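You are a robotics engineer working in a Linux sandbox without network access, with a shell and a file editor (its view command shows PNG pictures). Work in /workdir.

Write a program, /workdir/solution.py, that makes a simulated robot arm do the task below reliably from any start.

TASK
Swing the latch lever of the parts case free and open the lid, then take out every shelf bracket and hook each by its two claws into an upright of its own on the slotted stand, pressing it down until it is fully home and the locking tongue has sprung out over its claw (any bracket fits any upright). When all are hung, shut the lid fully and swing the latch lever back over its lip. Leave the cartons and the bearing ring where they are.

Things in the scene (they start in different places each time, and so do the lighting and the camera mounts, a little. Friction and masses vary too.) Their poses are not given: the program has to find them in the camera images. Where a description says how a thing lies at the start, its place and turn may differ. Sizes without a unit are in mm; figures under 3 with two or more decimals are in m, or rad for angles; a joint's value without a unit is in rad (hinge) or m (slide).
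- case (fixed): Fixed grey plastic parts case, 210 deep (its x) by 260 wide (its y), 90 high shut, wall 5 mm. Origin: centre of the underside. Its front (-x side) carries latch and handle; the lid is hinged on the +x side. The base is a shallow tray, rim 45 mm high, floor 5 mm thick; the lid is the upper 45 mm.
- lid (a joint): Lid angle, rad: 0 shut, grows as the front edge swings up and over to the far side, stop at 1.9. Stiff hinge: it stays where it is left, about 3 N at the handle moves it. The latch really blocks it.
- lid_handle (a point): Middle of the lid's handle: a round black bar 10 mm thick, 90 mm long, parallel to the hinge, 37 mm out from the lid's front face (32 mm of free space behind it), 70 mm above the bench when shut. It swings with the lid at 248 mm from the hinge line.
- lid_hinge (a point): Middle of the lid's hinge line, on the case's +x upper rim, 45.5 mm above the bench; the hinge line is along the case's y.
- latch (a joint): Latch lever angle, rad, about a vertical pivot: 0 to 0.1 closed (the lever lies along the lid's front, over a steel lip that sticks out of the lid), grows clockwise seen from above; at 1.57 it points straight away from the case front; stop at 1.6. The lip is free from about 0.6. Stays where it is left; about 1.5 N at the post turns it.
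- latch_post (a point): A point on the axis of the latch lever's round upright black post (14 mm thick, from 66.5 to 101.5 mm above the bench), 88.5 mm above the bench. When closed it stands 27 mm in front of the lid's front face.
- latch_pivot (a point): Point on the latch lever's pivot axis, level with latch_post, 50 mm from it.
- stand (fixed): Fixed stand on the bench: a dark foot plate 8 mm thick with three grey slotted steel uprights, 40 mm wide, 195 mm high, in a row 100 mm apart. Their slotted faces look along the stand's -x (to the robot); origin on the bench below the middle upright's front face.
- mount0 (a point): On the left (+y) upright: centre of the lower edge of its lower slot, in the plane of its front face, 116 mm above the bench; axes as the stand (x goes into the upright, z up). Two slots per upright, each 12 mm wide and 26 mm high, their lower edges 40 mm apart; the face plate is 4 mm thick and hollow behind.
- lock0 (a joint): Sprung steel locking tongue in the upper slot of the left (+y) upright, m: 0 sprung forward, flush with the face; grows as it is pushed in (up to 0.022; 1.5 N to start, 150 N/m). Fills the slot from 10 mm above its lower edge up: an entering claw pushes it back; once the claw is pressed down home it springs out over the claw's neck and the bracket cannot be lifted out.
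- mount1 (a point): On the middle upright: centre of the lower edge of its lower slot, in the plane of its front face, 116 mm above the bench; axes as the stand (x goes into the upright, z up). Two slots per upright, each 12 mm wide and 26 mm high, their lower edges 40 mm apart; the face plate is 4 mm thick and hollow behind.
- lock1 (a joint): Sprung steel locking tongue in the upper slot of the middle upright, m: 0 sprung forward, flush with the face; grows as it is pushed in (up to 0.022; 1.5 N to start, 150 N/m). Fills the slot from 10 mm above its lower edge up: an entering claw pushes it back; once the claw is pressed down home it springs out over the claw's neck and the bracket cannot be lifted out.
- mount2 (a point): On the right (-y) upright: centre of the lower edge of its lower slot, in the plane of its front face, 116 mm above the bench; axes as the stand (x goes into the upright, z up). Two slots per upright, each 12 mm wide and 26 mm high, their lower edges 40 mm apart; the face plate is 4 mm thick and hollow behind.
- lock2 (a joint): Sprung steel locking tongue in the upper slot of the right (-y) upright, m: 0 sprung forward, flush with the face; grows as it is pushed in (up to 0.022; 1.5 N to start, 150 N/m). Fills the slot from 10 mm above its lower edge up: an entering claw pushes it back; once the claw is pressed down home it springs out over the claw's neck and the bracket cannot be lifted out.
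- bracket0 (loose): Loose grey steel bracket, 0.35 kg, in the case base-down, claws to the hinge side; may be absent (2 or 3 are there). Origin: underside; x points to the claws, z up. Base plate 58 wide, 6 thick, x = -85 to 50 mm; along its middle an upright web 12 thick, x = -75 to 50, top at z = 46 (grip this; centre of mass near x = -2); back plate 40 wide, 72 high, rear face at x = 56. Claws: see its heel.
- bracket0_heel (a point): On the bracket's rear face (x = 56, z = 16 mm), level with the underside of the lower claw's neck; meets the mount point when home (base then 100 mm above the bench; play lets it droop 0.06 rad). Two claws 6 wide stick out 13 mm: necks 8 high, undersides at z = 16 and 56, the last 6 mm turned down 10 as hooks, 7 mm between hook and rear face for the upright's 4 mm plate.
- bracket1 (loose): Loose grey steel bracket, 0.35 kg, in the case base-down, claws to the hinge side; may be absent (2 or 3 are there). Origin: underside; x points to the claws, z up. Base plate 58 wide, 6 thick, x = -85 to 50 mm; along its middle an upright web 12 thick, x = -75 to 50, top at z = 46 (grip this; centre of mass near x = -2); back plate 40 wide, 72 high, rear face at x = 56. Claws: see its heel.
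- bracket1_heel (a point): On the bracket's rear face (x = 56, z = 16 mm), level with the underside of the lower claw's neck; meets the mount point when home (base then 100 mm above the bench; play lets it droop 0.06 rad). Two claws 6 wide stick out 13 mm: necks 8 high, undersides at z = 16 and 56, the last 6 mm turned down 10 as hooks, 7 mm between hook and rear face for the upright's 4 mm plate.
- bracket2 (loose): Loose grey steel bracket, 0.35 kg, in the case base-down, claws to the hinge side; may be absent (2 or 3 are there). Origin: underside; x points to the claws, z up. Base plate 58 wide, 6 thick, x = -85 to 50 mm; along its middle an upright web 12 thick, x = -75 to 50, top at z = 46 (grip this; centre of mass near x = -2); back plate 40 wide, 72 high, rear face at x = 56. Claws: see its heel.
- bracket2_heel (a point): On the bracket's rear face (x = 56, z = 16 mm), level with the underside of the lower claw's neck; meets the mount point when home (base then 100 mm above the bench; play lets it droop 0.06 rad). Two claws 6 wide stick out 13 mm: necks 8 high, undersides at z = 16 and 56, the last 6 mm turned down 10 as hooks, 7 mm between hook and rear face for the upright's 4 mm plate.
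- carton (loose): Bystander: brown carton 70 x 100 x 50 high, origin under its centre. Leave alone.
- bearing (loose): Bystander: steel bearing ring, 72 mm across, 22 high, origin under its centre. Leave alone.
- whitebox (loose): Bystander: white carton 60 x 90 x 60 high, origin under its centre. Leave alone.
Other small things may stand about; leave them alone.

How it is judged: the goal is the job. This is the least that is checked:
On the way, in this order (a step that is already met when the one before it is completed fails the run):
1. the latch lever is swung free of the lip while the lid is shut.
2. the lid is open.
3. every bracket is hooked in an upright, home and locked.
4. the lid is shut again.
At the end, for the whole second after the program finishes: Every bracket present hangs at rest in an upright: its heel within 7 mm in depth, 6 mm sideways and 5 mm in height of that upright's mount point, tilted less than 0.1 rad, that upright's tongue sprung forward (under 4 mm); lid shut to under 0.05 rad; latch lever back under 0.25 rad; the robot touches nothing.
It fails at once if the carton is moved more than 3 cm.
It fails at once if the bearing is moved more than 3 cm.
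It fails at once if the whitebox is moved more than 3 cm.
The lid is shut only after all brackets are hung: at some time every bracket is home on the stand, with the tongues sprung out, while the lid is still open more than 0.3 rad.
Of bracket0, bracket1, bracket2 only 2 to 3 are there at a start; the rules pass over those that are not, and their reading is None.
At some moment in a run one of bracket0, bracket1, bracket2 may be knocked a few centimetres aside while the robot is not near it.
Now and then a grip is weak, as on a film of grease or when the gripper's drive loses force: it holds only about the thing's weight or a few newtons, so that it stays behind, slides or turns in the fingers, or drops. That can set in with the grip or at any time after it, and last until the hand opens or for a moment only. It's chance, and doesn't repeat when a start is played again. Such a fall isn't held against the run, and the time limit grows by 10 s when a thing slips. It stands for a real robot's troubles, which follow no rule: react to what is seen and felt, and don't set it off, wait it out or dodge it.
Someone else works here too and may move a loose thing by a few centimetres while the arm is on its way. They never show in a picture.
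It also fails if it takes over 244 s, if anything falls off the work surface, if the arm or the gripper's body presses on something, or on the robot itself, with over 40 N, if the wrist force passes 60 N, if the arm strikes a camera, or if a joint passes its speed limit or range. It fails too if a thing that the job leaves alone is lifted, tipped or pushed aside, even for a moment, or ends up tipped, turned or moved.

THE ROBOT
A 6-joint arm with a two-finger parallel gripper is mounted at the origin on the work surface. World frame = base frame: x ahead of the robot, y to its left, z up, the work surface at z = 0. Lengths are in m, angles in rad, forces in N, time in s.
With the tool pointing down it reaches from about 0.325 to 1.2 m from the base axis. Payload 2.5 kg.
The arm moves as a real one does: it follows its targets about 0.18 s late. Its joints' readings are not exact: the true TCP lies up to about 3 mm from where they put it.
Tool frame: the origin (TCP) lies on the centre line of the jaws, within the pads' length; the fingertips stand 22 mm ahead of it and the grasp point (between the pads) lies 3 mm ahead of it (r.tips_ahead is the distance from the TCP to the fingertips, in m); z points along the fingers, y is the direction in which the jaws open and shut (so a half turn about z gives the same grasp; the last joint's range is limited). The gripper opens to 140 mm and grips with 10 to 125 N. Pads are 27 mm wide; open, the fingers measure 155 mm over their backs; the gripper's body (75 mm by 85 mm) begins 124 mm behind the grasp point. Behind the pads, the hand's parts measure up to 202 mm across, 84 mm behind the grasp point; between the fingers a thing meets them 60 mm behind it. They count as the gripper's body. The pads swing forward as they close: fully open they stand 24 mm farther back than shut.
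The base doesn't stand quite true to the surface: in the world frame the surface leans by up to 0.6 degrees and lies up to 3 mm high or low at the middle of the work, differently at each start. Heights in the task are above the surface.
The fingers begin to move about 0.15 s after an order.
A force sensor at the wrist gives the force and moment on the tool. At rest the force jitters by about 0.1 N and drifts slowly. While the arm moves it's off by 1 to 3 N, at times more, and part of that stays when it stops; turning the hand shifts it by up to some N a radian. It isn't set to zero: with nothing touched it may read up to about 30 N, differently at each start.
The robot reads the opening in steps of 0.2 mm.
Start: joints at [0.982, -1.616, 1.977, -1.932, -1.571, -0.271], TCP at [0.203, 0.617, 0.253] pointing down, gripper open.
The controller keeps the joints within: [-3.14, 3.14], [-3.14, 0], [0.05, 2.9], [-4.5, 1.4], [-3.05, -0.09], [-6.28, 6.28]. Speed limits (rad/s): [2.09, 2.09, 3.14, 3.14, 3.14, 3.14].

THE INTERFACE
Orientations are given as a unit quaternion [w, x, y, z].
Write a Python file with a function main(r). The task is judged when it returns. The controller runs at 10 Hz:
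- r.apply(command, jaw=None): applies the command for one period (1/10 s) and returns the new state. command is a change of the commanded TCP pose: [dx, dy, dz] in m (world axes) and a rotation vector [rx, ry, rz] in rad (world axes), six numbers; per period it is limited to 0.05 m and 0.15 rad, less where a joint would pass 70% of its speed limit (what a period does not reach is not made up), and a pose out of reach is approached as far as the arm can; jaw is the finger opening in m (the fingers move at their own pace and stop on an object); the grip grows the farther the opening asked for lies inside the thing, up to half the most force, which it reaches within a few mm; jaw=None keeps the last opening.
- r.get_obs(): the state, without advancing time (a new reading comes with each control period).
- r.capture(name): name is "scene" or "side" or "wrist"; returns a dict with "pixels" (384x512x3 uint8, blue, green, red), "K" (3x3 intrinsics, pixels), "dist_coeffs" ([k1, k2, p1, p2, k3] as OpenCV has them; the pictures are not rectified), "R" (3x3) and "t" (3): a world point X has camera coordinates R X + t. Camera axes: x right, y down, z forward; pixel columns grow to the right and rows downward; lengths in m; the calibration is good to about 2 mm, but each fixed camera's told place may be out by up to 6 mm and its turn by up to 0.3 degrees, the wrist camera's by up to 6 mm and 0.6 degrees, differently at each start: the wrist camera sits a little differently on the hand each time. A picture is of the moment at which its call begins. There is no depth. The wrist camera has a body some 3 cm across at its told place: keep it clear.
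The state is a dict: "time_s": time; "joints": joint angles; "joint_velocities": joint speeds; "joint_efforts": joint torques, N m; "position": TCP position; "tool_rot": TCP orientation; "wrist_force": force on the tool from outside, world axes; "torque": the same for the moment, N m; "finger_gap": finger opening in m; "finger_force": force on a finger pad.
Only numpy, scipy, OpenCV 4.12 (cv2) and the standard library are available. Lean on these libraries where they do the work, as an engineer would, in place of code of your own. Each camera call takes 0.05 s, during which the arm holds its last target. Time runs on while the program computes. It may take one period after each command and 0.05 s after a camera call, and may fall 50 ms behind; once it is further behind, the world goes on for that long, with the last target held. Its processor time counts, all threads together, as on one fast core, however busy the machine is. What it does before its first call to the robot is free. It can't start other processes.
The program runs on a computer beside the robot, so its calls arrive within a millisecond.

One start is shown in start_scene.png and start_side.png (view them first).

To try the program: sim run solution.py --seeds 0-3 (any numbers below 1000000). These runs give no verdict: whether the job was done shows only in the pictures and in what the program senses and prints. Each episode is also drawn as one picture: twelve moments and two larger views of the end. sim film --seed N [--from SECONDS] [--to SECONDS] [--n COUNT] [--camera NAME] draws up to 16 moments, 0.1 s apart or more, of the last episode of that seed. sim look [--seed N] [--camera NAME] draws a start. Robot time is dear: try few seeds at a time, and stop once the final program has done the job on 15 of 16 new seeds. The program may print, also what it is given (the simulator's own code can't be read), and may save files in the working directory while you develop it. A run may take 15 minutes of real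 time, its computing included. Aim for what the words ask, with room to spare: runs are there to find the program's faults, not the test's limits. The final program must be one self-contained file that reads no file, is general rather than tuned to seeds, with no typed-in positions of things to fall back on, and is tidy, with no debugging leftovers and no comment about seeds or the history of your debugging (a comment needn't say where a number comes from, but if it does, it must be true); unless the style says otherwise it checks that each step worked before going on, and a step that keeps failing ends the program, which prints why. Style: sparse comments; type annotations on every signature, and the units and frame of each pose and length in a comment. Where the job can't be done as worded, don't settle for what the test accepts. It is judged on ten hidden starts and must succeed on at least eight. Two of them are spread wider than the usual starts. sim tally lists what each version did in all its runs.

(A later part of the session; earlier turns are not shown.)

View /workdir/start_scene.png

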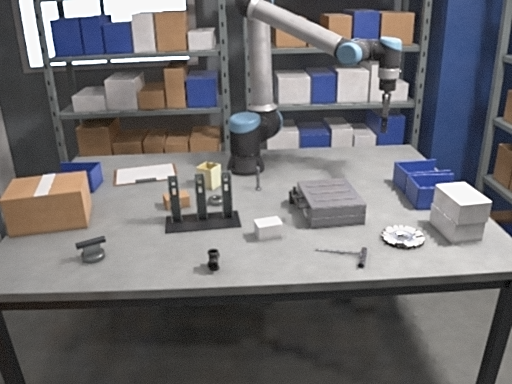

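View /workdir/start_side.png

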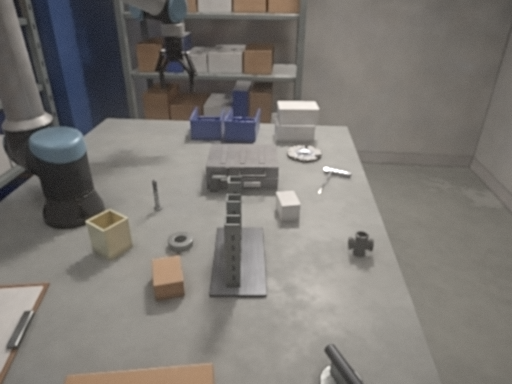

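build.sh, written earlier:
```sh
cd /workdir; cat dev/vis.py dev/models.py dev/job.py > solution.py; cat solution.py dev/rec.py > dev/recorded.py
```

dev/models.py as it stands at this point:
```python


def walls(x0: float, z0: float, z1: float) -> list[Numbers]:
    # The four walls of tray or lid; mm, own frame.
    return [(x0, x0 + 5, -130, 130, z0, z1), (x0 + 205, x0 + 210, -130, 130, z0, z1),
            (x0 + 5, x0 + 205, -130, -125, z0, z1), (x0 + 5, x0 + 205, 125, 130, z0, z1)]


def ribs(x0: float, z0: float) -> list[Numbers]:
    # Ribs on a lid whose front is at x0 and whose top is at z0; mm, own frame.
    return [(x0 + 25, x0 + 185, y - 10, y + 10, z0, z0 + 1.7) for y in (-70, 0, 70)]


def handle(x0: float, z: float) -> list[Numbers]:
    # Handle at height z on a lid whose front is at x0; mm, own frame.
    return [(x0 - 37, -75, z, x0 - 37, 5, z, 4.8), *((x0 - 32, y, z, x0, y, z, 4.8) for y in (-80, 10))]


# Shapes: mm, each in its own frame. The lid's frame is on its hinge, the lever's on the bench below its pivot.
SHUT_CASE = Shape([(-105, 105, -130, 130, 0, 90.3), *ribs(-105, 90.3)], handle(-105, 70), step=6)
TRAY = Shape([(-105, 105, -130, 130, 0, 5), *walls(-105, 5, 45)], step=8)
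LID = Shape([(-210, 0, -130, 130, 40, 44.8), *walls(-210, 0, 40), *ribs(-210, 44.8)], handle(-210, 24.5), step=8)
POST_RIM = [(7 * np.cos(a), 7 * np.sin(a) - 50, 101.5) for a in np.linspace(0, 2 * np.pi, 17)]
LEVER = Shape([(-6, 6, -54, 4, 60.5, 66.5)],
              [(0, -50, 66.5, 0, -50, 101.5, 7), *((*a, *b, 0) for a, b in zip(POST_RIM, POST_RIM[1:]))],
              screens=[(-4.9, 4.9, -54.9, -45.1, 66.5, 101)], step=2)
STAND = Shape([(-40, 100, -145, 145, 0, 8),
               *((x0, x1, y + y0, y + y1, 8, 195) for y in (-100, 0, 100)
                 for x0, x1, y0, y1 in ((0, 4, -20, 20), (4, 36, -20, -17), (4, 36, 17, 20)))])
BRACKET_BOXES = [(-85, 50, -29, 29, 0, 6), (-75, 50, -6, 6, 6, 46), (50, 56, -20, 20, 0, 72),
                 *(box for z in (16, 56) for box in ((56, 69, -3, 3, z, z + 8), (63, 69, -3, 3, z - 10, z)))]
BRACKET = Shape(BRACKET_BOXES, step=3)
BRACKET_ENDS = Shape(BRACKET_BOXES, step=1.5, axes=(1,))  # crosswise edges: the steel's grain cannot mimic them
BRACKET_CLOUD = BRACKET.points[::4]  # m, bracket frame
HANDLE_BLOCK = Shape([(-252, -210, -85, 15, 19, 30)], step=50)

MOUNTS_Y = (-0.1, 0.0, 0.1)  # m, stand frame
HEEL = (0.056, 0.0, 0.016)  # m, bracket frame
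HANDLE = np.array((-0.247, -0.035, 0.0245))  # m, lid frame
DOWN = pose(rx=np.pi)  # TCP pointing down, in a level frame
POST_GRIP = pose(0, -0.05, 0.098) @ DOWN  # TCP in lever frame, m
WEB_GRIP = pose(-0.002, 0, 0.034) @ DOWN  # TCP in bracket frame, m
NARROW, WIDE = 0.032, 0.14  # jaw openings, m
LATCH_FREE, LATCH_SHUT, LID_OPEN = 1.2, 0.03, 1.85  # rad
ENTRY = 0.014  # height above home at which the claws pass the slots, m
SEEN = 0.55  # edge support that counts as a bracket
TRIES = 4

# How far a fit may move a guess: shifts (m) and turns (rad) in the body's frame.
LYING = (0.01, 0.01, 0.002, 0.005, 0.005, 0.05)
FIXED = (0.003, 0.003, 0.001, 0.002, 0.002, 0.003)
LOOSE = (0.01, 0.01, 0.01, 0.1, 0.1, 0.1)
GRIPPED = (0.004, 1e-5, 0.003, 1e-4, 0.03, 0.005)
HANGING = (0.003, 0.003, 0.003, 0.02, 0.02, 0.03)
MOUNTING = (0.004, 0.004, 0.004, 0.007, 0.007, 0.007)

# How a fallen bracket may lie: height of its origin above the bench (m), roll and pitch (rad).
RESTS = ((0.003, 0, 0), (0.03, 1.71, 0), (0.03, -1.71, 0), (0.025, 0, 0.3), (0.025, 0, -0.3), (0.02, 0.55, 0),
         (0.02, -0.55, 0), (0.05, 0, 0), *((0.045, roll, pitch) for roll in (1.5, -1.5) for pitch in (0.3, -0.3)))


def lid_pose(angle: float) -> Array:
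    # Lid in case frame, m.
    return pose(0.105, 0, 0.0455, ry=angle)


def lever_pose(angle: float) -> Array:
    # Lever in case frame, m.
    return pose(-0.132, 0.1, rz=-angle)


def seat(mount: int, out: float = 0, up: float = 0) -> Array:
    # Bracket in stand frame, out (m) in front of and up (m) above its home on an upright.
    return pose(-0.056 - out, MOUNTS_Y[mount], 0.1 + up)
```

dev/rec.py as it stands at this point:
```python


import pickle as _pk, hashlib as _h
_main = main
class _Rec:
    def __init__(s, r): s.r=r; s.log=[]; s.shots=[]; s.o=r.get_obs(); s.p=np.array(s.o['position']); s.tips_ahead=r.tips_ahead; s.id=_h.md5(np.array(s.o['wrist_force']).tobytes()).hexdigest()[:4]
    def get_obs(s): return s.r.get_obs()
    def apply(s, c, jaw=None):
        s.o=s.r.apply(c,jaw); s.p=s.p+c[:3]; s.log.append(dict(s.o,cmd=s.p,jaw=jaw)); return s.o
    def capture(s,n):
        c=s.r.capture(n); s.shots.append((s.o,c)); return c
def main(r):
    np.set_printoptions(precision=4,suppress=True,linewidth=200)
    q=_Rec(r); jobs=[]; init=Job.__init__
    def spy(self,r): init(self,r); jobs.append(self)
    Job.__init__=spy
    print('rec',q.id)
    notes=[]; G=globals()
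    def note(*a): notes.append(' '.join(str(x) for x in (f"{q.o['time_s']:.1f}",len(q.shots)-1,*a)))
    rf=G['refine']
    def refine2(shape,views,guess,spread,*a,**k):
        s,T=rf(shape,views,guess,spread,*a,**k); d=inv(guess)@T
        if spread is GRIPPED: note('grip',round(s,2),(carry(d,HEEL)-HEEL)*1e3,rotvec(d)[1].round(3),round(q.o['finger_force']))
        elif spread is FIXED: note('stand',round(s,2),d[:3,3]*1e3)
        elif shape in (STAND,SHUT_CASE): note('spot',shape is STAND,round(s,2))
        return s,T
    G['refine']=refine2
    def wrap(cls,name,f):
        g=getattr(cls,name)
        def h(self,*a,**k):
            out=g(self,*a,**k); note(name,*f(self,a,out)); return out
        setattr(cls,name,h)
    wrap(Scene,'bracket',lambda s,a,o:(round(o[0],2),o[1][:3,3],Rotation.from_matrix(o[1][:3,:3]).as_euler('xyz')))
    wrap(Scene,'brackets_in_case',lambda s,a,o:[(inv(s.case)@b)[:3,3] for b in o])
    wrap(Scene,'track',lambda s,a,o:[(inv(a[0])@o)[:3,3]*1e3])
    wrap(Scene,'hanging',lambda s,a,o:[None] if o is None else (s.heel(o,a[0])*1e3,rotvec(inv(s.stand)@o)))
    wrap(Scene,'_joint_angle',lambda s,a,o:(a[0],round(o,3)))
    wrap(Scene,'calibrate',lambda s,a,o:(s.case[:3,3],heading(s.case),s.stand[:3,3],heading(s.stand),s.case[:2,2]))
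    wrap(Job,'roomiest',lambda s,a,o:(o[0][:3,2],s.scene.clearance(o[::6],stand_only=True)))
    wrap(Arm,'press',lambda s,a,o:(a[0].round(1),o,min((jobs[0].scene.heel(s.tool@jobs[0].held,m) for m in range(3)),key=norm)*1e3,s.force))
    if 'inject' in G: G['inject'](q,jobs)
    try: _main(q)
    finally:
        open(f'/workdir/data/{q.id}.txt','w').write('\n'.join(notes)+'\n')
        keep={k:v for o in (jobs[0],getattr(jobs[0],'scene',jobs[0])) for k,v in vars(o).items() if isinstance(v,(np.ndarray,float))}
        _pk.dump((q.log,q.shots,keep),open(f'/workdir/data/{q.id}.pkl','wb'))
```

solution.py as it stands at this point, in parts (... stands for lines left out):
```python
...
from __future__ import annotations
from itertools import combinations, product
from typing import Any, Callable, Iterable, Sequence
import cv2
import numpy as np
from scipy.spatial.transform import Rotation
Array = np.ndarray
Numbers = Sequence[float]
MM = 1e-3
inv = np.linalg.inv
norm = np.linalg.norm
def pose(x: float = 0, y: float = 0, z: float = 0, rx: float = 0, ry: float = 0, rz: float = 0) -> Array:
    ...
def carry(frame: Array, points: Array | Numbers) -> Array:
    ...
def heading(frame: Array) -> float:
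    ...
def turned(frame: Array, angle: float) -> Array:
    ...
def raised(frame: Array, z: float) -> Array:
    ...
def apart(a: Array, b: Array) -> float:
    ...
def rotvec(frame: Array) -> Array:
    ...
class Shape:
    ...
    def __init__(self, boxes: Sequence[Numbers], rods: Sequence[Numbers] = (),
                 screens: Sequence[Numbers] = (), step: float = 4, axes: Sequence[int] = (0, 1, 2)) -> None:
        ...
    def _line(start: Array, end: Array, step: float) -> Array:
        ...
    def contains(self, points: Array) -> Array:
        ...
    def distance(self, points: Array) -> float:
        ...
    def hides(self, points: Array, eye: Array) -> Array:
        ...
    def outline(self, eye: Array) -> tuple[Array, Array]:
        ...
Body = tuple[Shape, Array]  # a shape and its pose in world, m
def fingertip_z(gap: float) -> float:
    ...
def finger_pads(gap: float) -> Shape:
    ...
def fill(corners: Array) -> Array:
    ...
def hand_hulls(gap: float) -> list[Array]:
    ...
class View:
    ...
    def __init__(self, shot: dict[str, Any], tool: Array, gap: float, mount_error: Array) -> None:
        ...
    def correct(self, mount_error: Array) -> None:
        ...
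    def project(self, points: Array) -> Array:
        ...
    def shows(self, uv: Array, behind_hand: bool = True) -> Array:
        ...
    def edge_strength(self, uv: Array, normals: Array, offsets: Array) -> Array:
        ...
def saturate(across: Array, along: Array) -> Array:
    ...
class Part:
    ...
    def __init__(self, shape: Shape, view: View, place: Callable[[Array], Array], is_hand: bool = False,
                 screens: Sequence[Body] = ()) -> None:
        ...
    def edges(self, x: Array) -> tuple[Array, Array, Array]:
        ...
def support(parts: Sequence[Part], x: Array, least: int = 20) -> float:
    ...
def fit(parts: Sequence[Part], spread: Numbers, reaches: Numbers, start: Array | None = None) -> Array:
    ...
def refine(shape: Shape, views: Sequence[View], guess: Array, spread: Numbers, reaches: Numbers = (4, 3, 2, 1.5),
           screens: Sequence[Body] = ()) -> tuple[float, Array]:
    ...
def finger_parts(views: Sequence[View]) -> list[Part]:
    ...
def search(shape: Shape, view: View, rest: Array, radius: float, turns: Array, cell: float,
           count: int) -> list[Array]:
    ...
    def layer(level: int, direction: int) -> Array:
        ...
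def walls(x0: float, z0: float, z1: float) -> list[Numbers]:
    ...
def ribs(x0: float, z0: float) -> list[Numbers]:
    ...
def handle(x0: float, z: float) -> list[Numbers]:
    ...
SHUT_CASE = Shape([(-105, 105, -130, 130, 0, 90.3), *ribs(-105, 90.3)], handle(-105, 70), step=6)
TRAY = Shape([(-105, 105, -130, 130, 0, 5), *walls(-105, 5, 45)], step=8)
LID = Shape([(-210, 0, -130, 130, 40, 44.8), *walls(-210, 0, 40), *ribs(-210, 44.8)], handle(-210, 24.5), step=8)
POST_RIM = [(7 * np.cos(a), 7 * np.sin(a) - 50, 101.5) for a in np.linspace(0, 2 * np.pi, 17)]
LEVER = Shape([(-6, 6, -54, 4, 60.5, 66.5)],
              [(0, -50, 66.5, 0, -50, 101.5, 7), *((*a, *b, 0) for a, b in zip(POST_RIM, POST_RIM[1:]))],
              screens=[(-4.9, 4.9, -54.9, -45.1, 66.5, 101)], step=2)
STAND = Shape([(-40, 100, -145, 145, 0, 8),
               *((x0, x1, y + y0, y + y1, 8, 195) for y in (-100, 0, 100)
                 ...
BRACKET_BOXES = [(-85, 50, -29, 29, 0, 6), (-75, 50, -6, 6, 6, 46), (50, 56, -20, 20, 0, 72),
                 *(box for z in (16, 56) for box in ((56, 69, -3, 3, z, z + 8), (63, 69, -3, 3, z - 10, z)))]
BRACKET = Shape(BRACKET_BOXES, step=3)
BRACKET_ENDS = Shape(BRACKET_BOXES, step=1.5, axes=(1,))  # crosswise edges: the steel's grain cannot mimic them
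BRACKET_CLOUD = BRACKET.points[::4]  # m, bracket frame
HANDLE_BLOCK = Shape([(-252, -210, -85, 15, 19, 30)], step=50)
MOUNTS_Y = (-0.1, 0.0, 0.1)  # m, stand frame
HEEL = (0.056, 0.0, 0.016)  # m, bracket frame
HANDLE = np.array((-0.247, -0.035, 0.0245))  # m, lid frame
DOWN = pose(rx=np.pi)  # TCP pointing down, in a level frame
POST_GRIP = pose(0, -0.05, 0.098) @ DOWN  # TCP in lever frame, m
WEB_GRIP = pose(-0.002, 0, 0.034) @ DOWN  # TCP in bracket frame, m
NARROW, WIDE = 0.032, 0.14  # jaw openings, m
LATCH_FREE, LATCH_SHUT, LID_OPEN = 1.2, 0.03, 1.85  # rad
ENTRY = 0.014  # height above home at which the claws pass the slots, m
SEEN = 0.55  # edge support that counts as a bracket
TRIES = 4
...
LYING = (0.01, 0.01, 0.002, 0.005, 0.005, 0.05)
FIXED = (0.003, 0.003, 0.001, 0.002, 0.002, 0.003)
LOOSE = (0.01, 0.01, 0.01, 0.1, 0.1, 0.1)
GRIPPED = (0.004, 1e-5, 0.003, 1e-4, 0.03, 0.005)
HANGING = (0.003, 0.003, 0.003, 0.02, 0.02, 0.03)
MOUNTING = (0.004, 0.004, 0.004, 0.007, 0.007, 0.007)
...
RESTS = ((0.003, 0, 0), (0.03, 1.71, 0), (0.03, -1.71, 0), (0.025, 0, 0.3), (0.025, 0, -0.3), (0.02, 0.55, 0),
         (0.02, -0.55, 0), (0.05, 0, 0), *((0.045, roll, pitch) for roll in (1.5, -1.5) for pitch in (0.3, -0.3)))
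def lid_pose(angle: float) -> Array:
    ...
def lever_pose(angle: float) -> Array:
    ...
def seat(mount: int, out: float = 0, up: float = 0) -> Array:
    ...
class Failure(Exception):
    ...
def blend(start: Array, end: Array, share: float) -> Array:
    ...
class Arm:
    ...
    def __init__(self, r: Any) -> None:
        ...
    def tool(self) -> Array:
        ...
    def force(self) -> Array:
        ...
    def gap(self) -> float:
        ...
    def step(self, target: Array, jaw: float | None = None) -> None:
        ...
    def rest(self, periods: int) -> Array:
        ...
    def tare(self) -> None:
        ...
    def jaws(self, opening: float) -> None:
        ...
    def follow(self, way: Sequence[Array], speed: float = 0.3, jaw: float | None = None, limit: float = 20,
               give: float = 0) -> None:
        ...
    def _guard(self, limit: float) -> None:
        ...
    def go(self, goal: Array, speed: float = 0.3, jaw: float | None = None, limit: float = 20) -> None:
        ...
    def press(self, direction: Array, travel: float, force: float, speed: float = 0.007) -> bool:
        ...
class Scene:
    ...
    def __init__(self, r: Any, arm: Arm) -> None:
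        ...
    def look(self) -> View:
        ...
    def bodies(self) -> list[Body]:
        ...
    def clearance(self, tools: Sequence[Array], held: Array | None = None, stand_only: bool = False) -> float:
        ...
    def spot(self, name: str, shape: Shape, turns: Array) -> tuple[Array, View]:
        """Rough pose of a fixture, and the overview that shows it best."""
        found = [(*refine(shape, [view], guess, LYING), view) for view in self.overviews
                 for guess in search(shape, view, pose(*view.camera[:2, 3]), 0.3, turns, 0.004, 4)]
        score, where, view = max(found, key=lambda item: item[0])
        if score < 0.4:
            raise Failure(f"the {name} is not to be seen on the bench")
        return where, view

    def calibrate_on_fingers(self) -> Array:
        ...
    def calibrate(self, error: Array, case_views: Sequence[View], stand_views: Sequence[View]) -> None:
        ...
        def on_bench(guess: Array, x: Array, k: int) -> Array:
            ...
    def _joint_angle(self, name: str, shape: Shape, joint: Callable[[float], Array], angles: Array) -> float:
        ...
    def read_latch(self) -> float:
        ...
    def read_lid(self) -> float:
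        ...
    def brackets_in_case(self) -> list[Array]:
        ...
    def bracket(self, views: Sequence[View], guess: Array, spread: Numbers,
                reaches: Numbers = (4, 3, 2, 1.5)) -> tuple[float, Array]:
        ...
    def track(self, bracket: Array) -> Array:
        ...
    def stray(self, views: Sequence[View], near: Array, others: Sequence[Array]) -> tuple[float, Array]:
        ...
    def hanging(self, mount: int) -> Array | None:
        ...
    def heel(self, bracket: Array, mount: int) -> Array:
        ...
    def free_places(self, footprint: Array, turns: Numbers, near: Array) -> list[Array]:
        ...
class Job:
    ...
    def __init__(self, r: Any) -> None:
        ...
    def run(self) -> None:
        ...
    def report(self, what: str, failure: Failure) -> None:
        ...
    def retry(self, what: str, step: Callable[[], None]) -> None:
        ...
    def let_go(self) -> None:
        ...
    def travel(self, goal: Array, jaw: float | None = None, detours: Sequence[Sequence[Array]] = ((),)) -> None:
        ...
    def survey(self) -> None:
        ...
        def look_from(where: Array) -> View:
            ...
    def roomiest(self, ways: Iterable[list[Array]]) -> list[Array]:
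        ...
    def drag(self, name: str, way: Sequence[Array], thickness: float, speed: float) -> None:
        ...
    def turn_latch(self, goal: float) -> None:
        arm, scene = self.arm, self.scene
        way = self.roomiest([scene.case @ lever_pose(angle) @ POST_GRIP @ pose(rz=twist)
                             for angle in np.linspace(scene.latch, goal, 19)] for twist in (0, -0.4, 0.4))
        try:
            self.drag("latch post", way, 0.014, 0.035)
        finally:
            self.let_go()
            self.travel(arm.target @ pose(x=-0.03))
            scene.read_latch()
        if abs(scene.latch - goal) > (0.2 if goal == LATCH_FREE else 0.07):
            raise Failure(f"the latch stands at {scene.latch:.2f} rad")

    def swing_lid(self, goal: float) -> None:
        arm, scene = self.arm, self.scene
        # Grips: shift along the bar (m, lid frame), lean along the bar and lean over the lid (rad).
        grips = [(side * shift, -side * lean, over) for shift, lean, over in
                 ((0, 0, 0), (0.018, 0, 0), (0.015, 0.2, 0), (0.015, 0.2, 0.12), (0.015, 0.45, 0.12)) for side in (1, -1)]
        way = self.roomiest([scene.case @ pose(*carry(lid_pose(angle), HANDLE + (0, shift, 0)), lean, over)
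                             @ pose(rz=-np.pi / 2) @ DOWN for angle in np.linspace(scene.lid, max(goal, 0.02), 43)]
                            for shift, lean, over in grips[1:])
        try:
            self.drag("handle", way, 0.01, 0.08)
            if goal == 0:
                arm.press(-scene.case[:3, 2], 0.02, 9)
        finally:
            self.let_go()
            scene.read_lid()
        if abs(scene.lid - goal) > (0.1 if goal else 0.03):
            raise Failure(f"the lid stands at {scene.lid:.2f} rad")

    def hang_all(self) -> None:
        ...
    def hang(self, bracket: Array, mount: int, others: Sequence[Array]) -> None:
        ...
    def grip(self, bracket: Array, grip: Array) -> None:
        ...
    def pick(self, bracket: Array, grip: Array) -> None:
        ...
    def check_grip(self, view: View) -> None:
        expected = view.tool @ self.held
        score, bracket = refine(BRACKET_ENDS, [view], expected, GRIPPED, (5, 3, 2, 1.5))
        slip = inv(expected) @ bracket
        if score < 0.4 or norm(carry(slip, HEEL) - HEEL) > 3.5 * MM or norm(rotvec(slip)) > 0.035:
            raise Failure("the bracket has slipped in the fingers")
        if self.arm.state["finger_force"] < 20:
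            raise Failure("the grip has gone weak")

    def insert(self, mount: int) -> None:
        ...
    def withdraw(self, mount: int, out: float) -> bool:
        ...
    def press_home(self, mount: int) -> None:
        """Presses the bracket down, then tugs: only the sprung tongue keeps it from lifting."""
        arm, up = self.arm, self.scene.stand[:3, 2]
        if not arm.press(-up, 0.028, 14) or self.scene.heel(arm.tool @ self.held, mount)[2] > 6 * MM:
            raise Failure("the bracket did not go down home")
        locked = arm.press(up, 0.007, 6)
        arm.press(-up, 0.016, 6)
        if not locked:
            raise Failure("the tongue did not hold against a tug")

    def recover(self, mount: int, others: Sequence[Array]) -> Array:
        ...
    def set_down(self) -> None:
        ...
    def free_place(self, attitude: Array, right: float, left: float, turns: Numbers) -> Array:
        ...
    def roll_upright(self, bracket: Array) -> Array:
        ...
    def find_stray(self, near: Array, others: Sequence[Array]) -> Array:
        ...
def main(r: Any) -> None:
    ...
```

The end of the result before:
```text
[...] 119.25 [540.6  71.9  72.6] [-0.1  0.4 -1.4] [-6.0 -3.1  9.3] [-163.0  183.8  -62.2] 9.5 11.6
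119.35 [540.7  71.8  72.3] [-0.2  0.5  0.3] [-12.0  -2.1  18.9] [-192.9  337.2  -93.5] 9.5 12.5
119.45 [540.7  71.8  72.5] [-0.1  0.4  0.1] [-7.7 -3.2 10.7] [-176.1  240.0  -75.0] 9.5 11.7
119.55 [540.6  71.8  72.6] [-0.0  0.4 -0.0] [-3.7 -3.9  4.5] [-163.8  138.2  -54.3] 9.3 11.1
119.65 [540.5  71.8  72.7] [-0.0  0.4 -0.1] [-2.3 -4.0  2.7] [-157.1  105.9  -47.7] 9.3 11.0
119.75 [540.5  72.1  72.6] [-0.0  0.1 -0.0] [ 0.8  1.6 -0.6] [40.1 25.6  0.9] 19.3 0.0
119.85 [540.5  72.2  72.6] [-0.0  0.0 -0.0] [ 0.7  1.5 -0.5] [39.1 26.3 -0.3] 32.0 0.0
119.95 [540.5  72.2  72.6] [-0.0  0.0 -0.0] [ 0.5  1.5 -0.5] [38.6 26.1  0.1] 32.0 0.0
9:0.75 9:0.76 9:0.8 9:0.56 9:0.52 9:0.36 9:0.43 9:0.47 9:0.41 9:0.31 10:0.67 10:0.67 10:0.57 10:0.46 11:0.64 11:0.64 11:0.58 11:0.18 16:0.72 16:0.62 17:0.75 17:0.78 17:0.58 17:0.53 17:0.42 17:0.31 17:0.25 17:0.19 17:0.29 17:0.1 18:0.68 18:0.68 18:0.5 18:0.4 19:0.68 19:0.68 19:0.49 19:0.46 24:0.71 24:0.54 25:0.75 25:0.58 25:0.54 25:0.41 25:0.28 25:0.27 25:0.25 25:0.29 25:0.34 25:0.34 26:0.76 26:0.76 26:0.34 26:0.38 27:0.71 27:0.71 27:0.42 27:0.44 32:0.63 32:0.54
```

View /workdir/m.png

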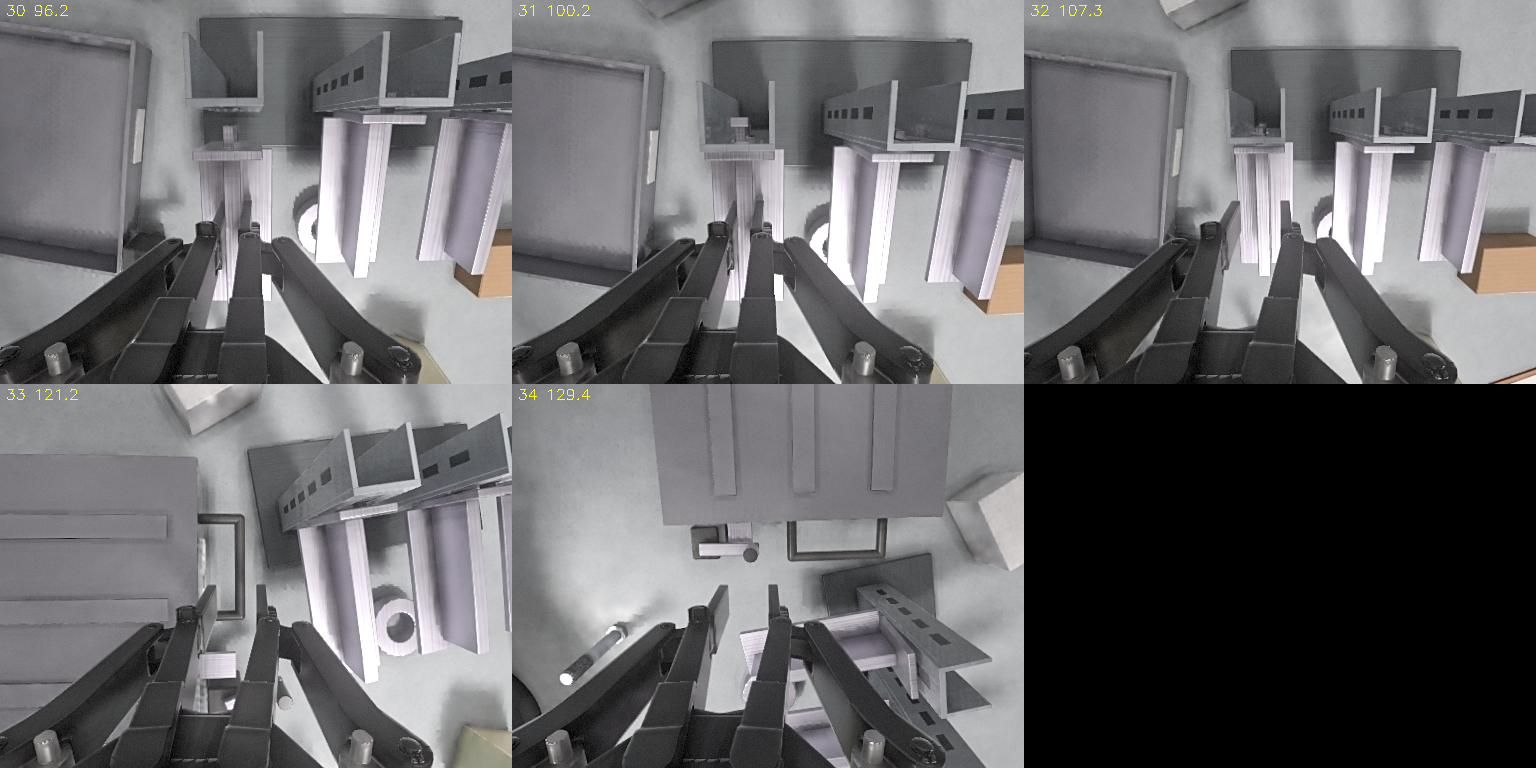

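```bash
cd /workdir; cat > dev/ed.py <<'E'
def edit(path,*pairs):
    s=open('/workdir/dev/'+path).read()
    for a,b in pairs:
        assert s.count(a)>=1,a
        s=s.replace(a,b)
    open('/workdir/dev/'+path,'w').write(s)
E
cd dev; python3 - <<'E'
from ed import edit
edit('models.py',("LYING = (0.01, 0.01, 0.002, 0.005, 0.005, 0.05)","ROUGH = (0.01, 0.01, 0.004, 0.005, 0.005, 0.05)\nLYING = (0.01, 0.01, 3e-5, 3e-4, 3e-4, 0.05)"),("1.2, 0.03, 1.85","1.15, 0.03, 1.85"),
("HANDLE = np","LANDMARKS = np.array(((0.056, 0, 0.072), (0.056, 0, 0), (-0.085, 0, 0.006)))  # m, bracket frame\nHANDLE = np"))
edit('job.py',("guess, LYING), view)","guess, ROUGH), view)"),
("""        way = self.roomiest([scene.case @ lever_pose(angle) @ POST_GRIP @ pose(rz=twist)
                             for angle in np.linspace(scene.latch, goal, 19)] for twist in (0, -0.4, 0.4))
""","""        # The hand turns with the lever, or lags behind it where it needs the room.
        way = self.roomiest([scene.case @ lever_pose(angle) @ POST_GRIP @ pose(rz=-twist - lag * angle)
                             for angle in np.linspace(scene.latch, goal, 19)]
                            for twist, lag in ((0, 0), (0.3, 0), (0.3, 0.4), (0.3, 0.8)))
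"""),
("""        slip = inv(expected) @ bracket
        if score < 0.4 or norm(carry(slip, HEEL) - HEEL) > 3.5 * MM or norm(rotvec(slip)) > 0.035:
""","""        before, now = (view.project(carry(inv(view.camera) @ where, LANDMARKS)) for where in (expected, bracket))
        if score < 0.35 or np.abs(now - before)[:, 1].max() > 2.5:
"""),
("""        if not arm.press(-up, 0.028, 14) or self""","""        above = self.scene.heel(arm.target @ self.held, mount)[2]
        seated = arm.press(-up, max(above - 3 * MM, 0), 12) or arm.press(-up, 0.018, 12, 0.004)
        if not seated or self"""),
("arm.press(up, 0.007, 6)","arm.press(up, 0.008, 8)"),("arm.press(-up, 0.016, 6)","arm.press(-up, 0.016, 5)"),
("""                arm.press(-scene.case[:3, 2], 0.02, 9)
""","""                arm.press(-scene.case[:3, 2], 0.02, 7)
            scene.lid = goal
"""),
)
edit('rec.py',("round(q.o['finger_force']))","round(q.o['finger_force']),'px',np.subtract(*(views[0].project(carry(inv(views[0].camera)@w,LANDMARKS)) for w in (T,guess)))[:,1].round(1))"))
E
cd ..; sh dev/build.sh; sim run dev/recorded.py --seeds 5-8
```

```text
seed 5: stopped at 244.01 s: out of time (244.01 s, 8.51 s of it while the program computed)
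  peaks (forces smoothed over 0.04 s; joint_speed as a share of its limit): {'wrist_N': 17.5, 'joint_speed': 0.45}; upsets: ['bracket2 knocked at 50.3 s']
  printed:
    rec a8b1
    At 78 s, hanging a bracket: the bracket has slipped in the fingers.
    At 112 s, hanging a bracket: the bracket has slipped in the fingers.
    At 146 s, hanging a bracket: the bracket has slipped in the fingers.
    At 180 s, hanging a bracket: the bracket has slipped in the fingers.
    At 215 s, hanging a bracket: the bracket has slipped in the fingers.
seed 6: ran (135.75 s, 5.8 s of it while the program computed)
  peaks (forces smoothed over 0.04 s; joint_speed as a share of its limit): {'wrist_N': 26.07, 'joint_speed': 0.45}; upsets: ['bracket0 knocked at 18.7 s']
  printed:
    rec 05f1
    Done: 3 brackets hung and locked, lid at 0.006 rad, latch at 0.038 rad.
seed 7: ran (164.11 s, 5.66 s of it while the program computed)
  peaks (forces smoothed over 0.04 s; joint_speed as a share of its limit): {'wrist_N': 21.97, 'joint_speed': 0.44}; upsets: ['bracket1 knocked at 27.1 s']
  printed:
    rec a98e
    At 103 s, hanging a bracket: the bracket has slipped in the fingers.
    Done: 3 brackets hung and locked, lid at 0.013 rad, latch at 0.046 rad.
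seed 8: ran (189.69 s, 19.19 s of it while the program computed)
  peaks (forces smoothed over 0.04 s; joint_speed as a share of its limit): {'wrist_N': 39.55, 'joint_speed': 0.46}; upsets: ['bracket2 knocked at 14.0 s']
  printed:
    rec 9e8b
    At 85 s, hanging a bracket: the bracket does not hang as it should.
    At 131 s, hanging a bracket: the bracket has slipped in the fingers.
    Done: 3 brackets hung and locked, lid at 0.008 rad, latch at 0.049 rad.
seed 5 drawn, picture: /workdir/pics/film_9_5.png
seed 6 drawn, picture: /workdir/pics/film_9_6.png
seed 7 drawn, picture: /workdir/pics/film_9_7.png
seed 8 drawn, picture: /workdir/pics/film_9_8.png
4 run
```

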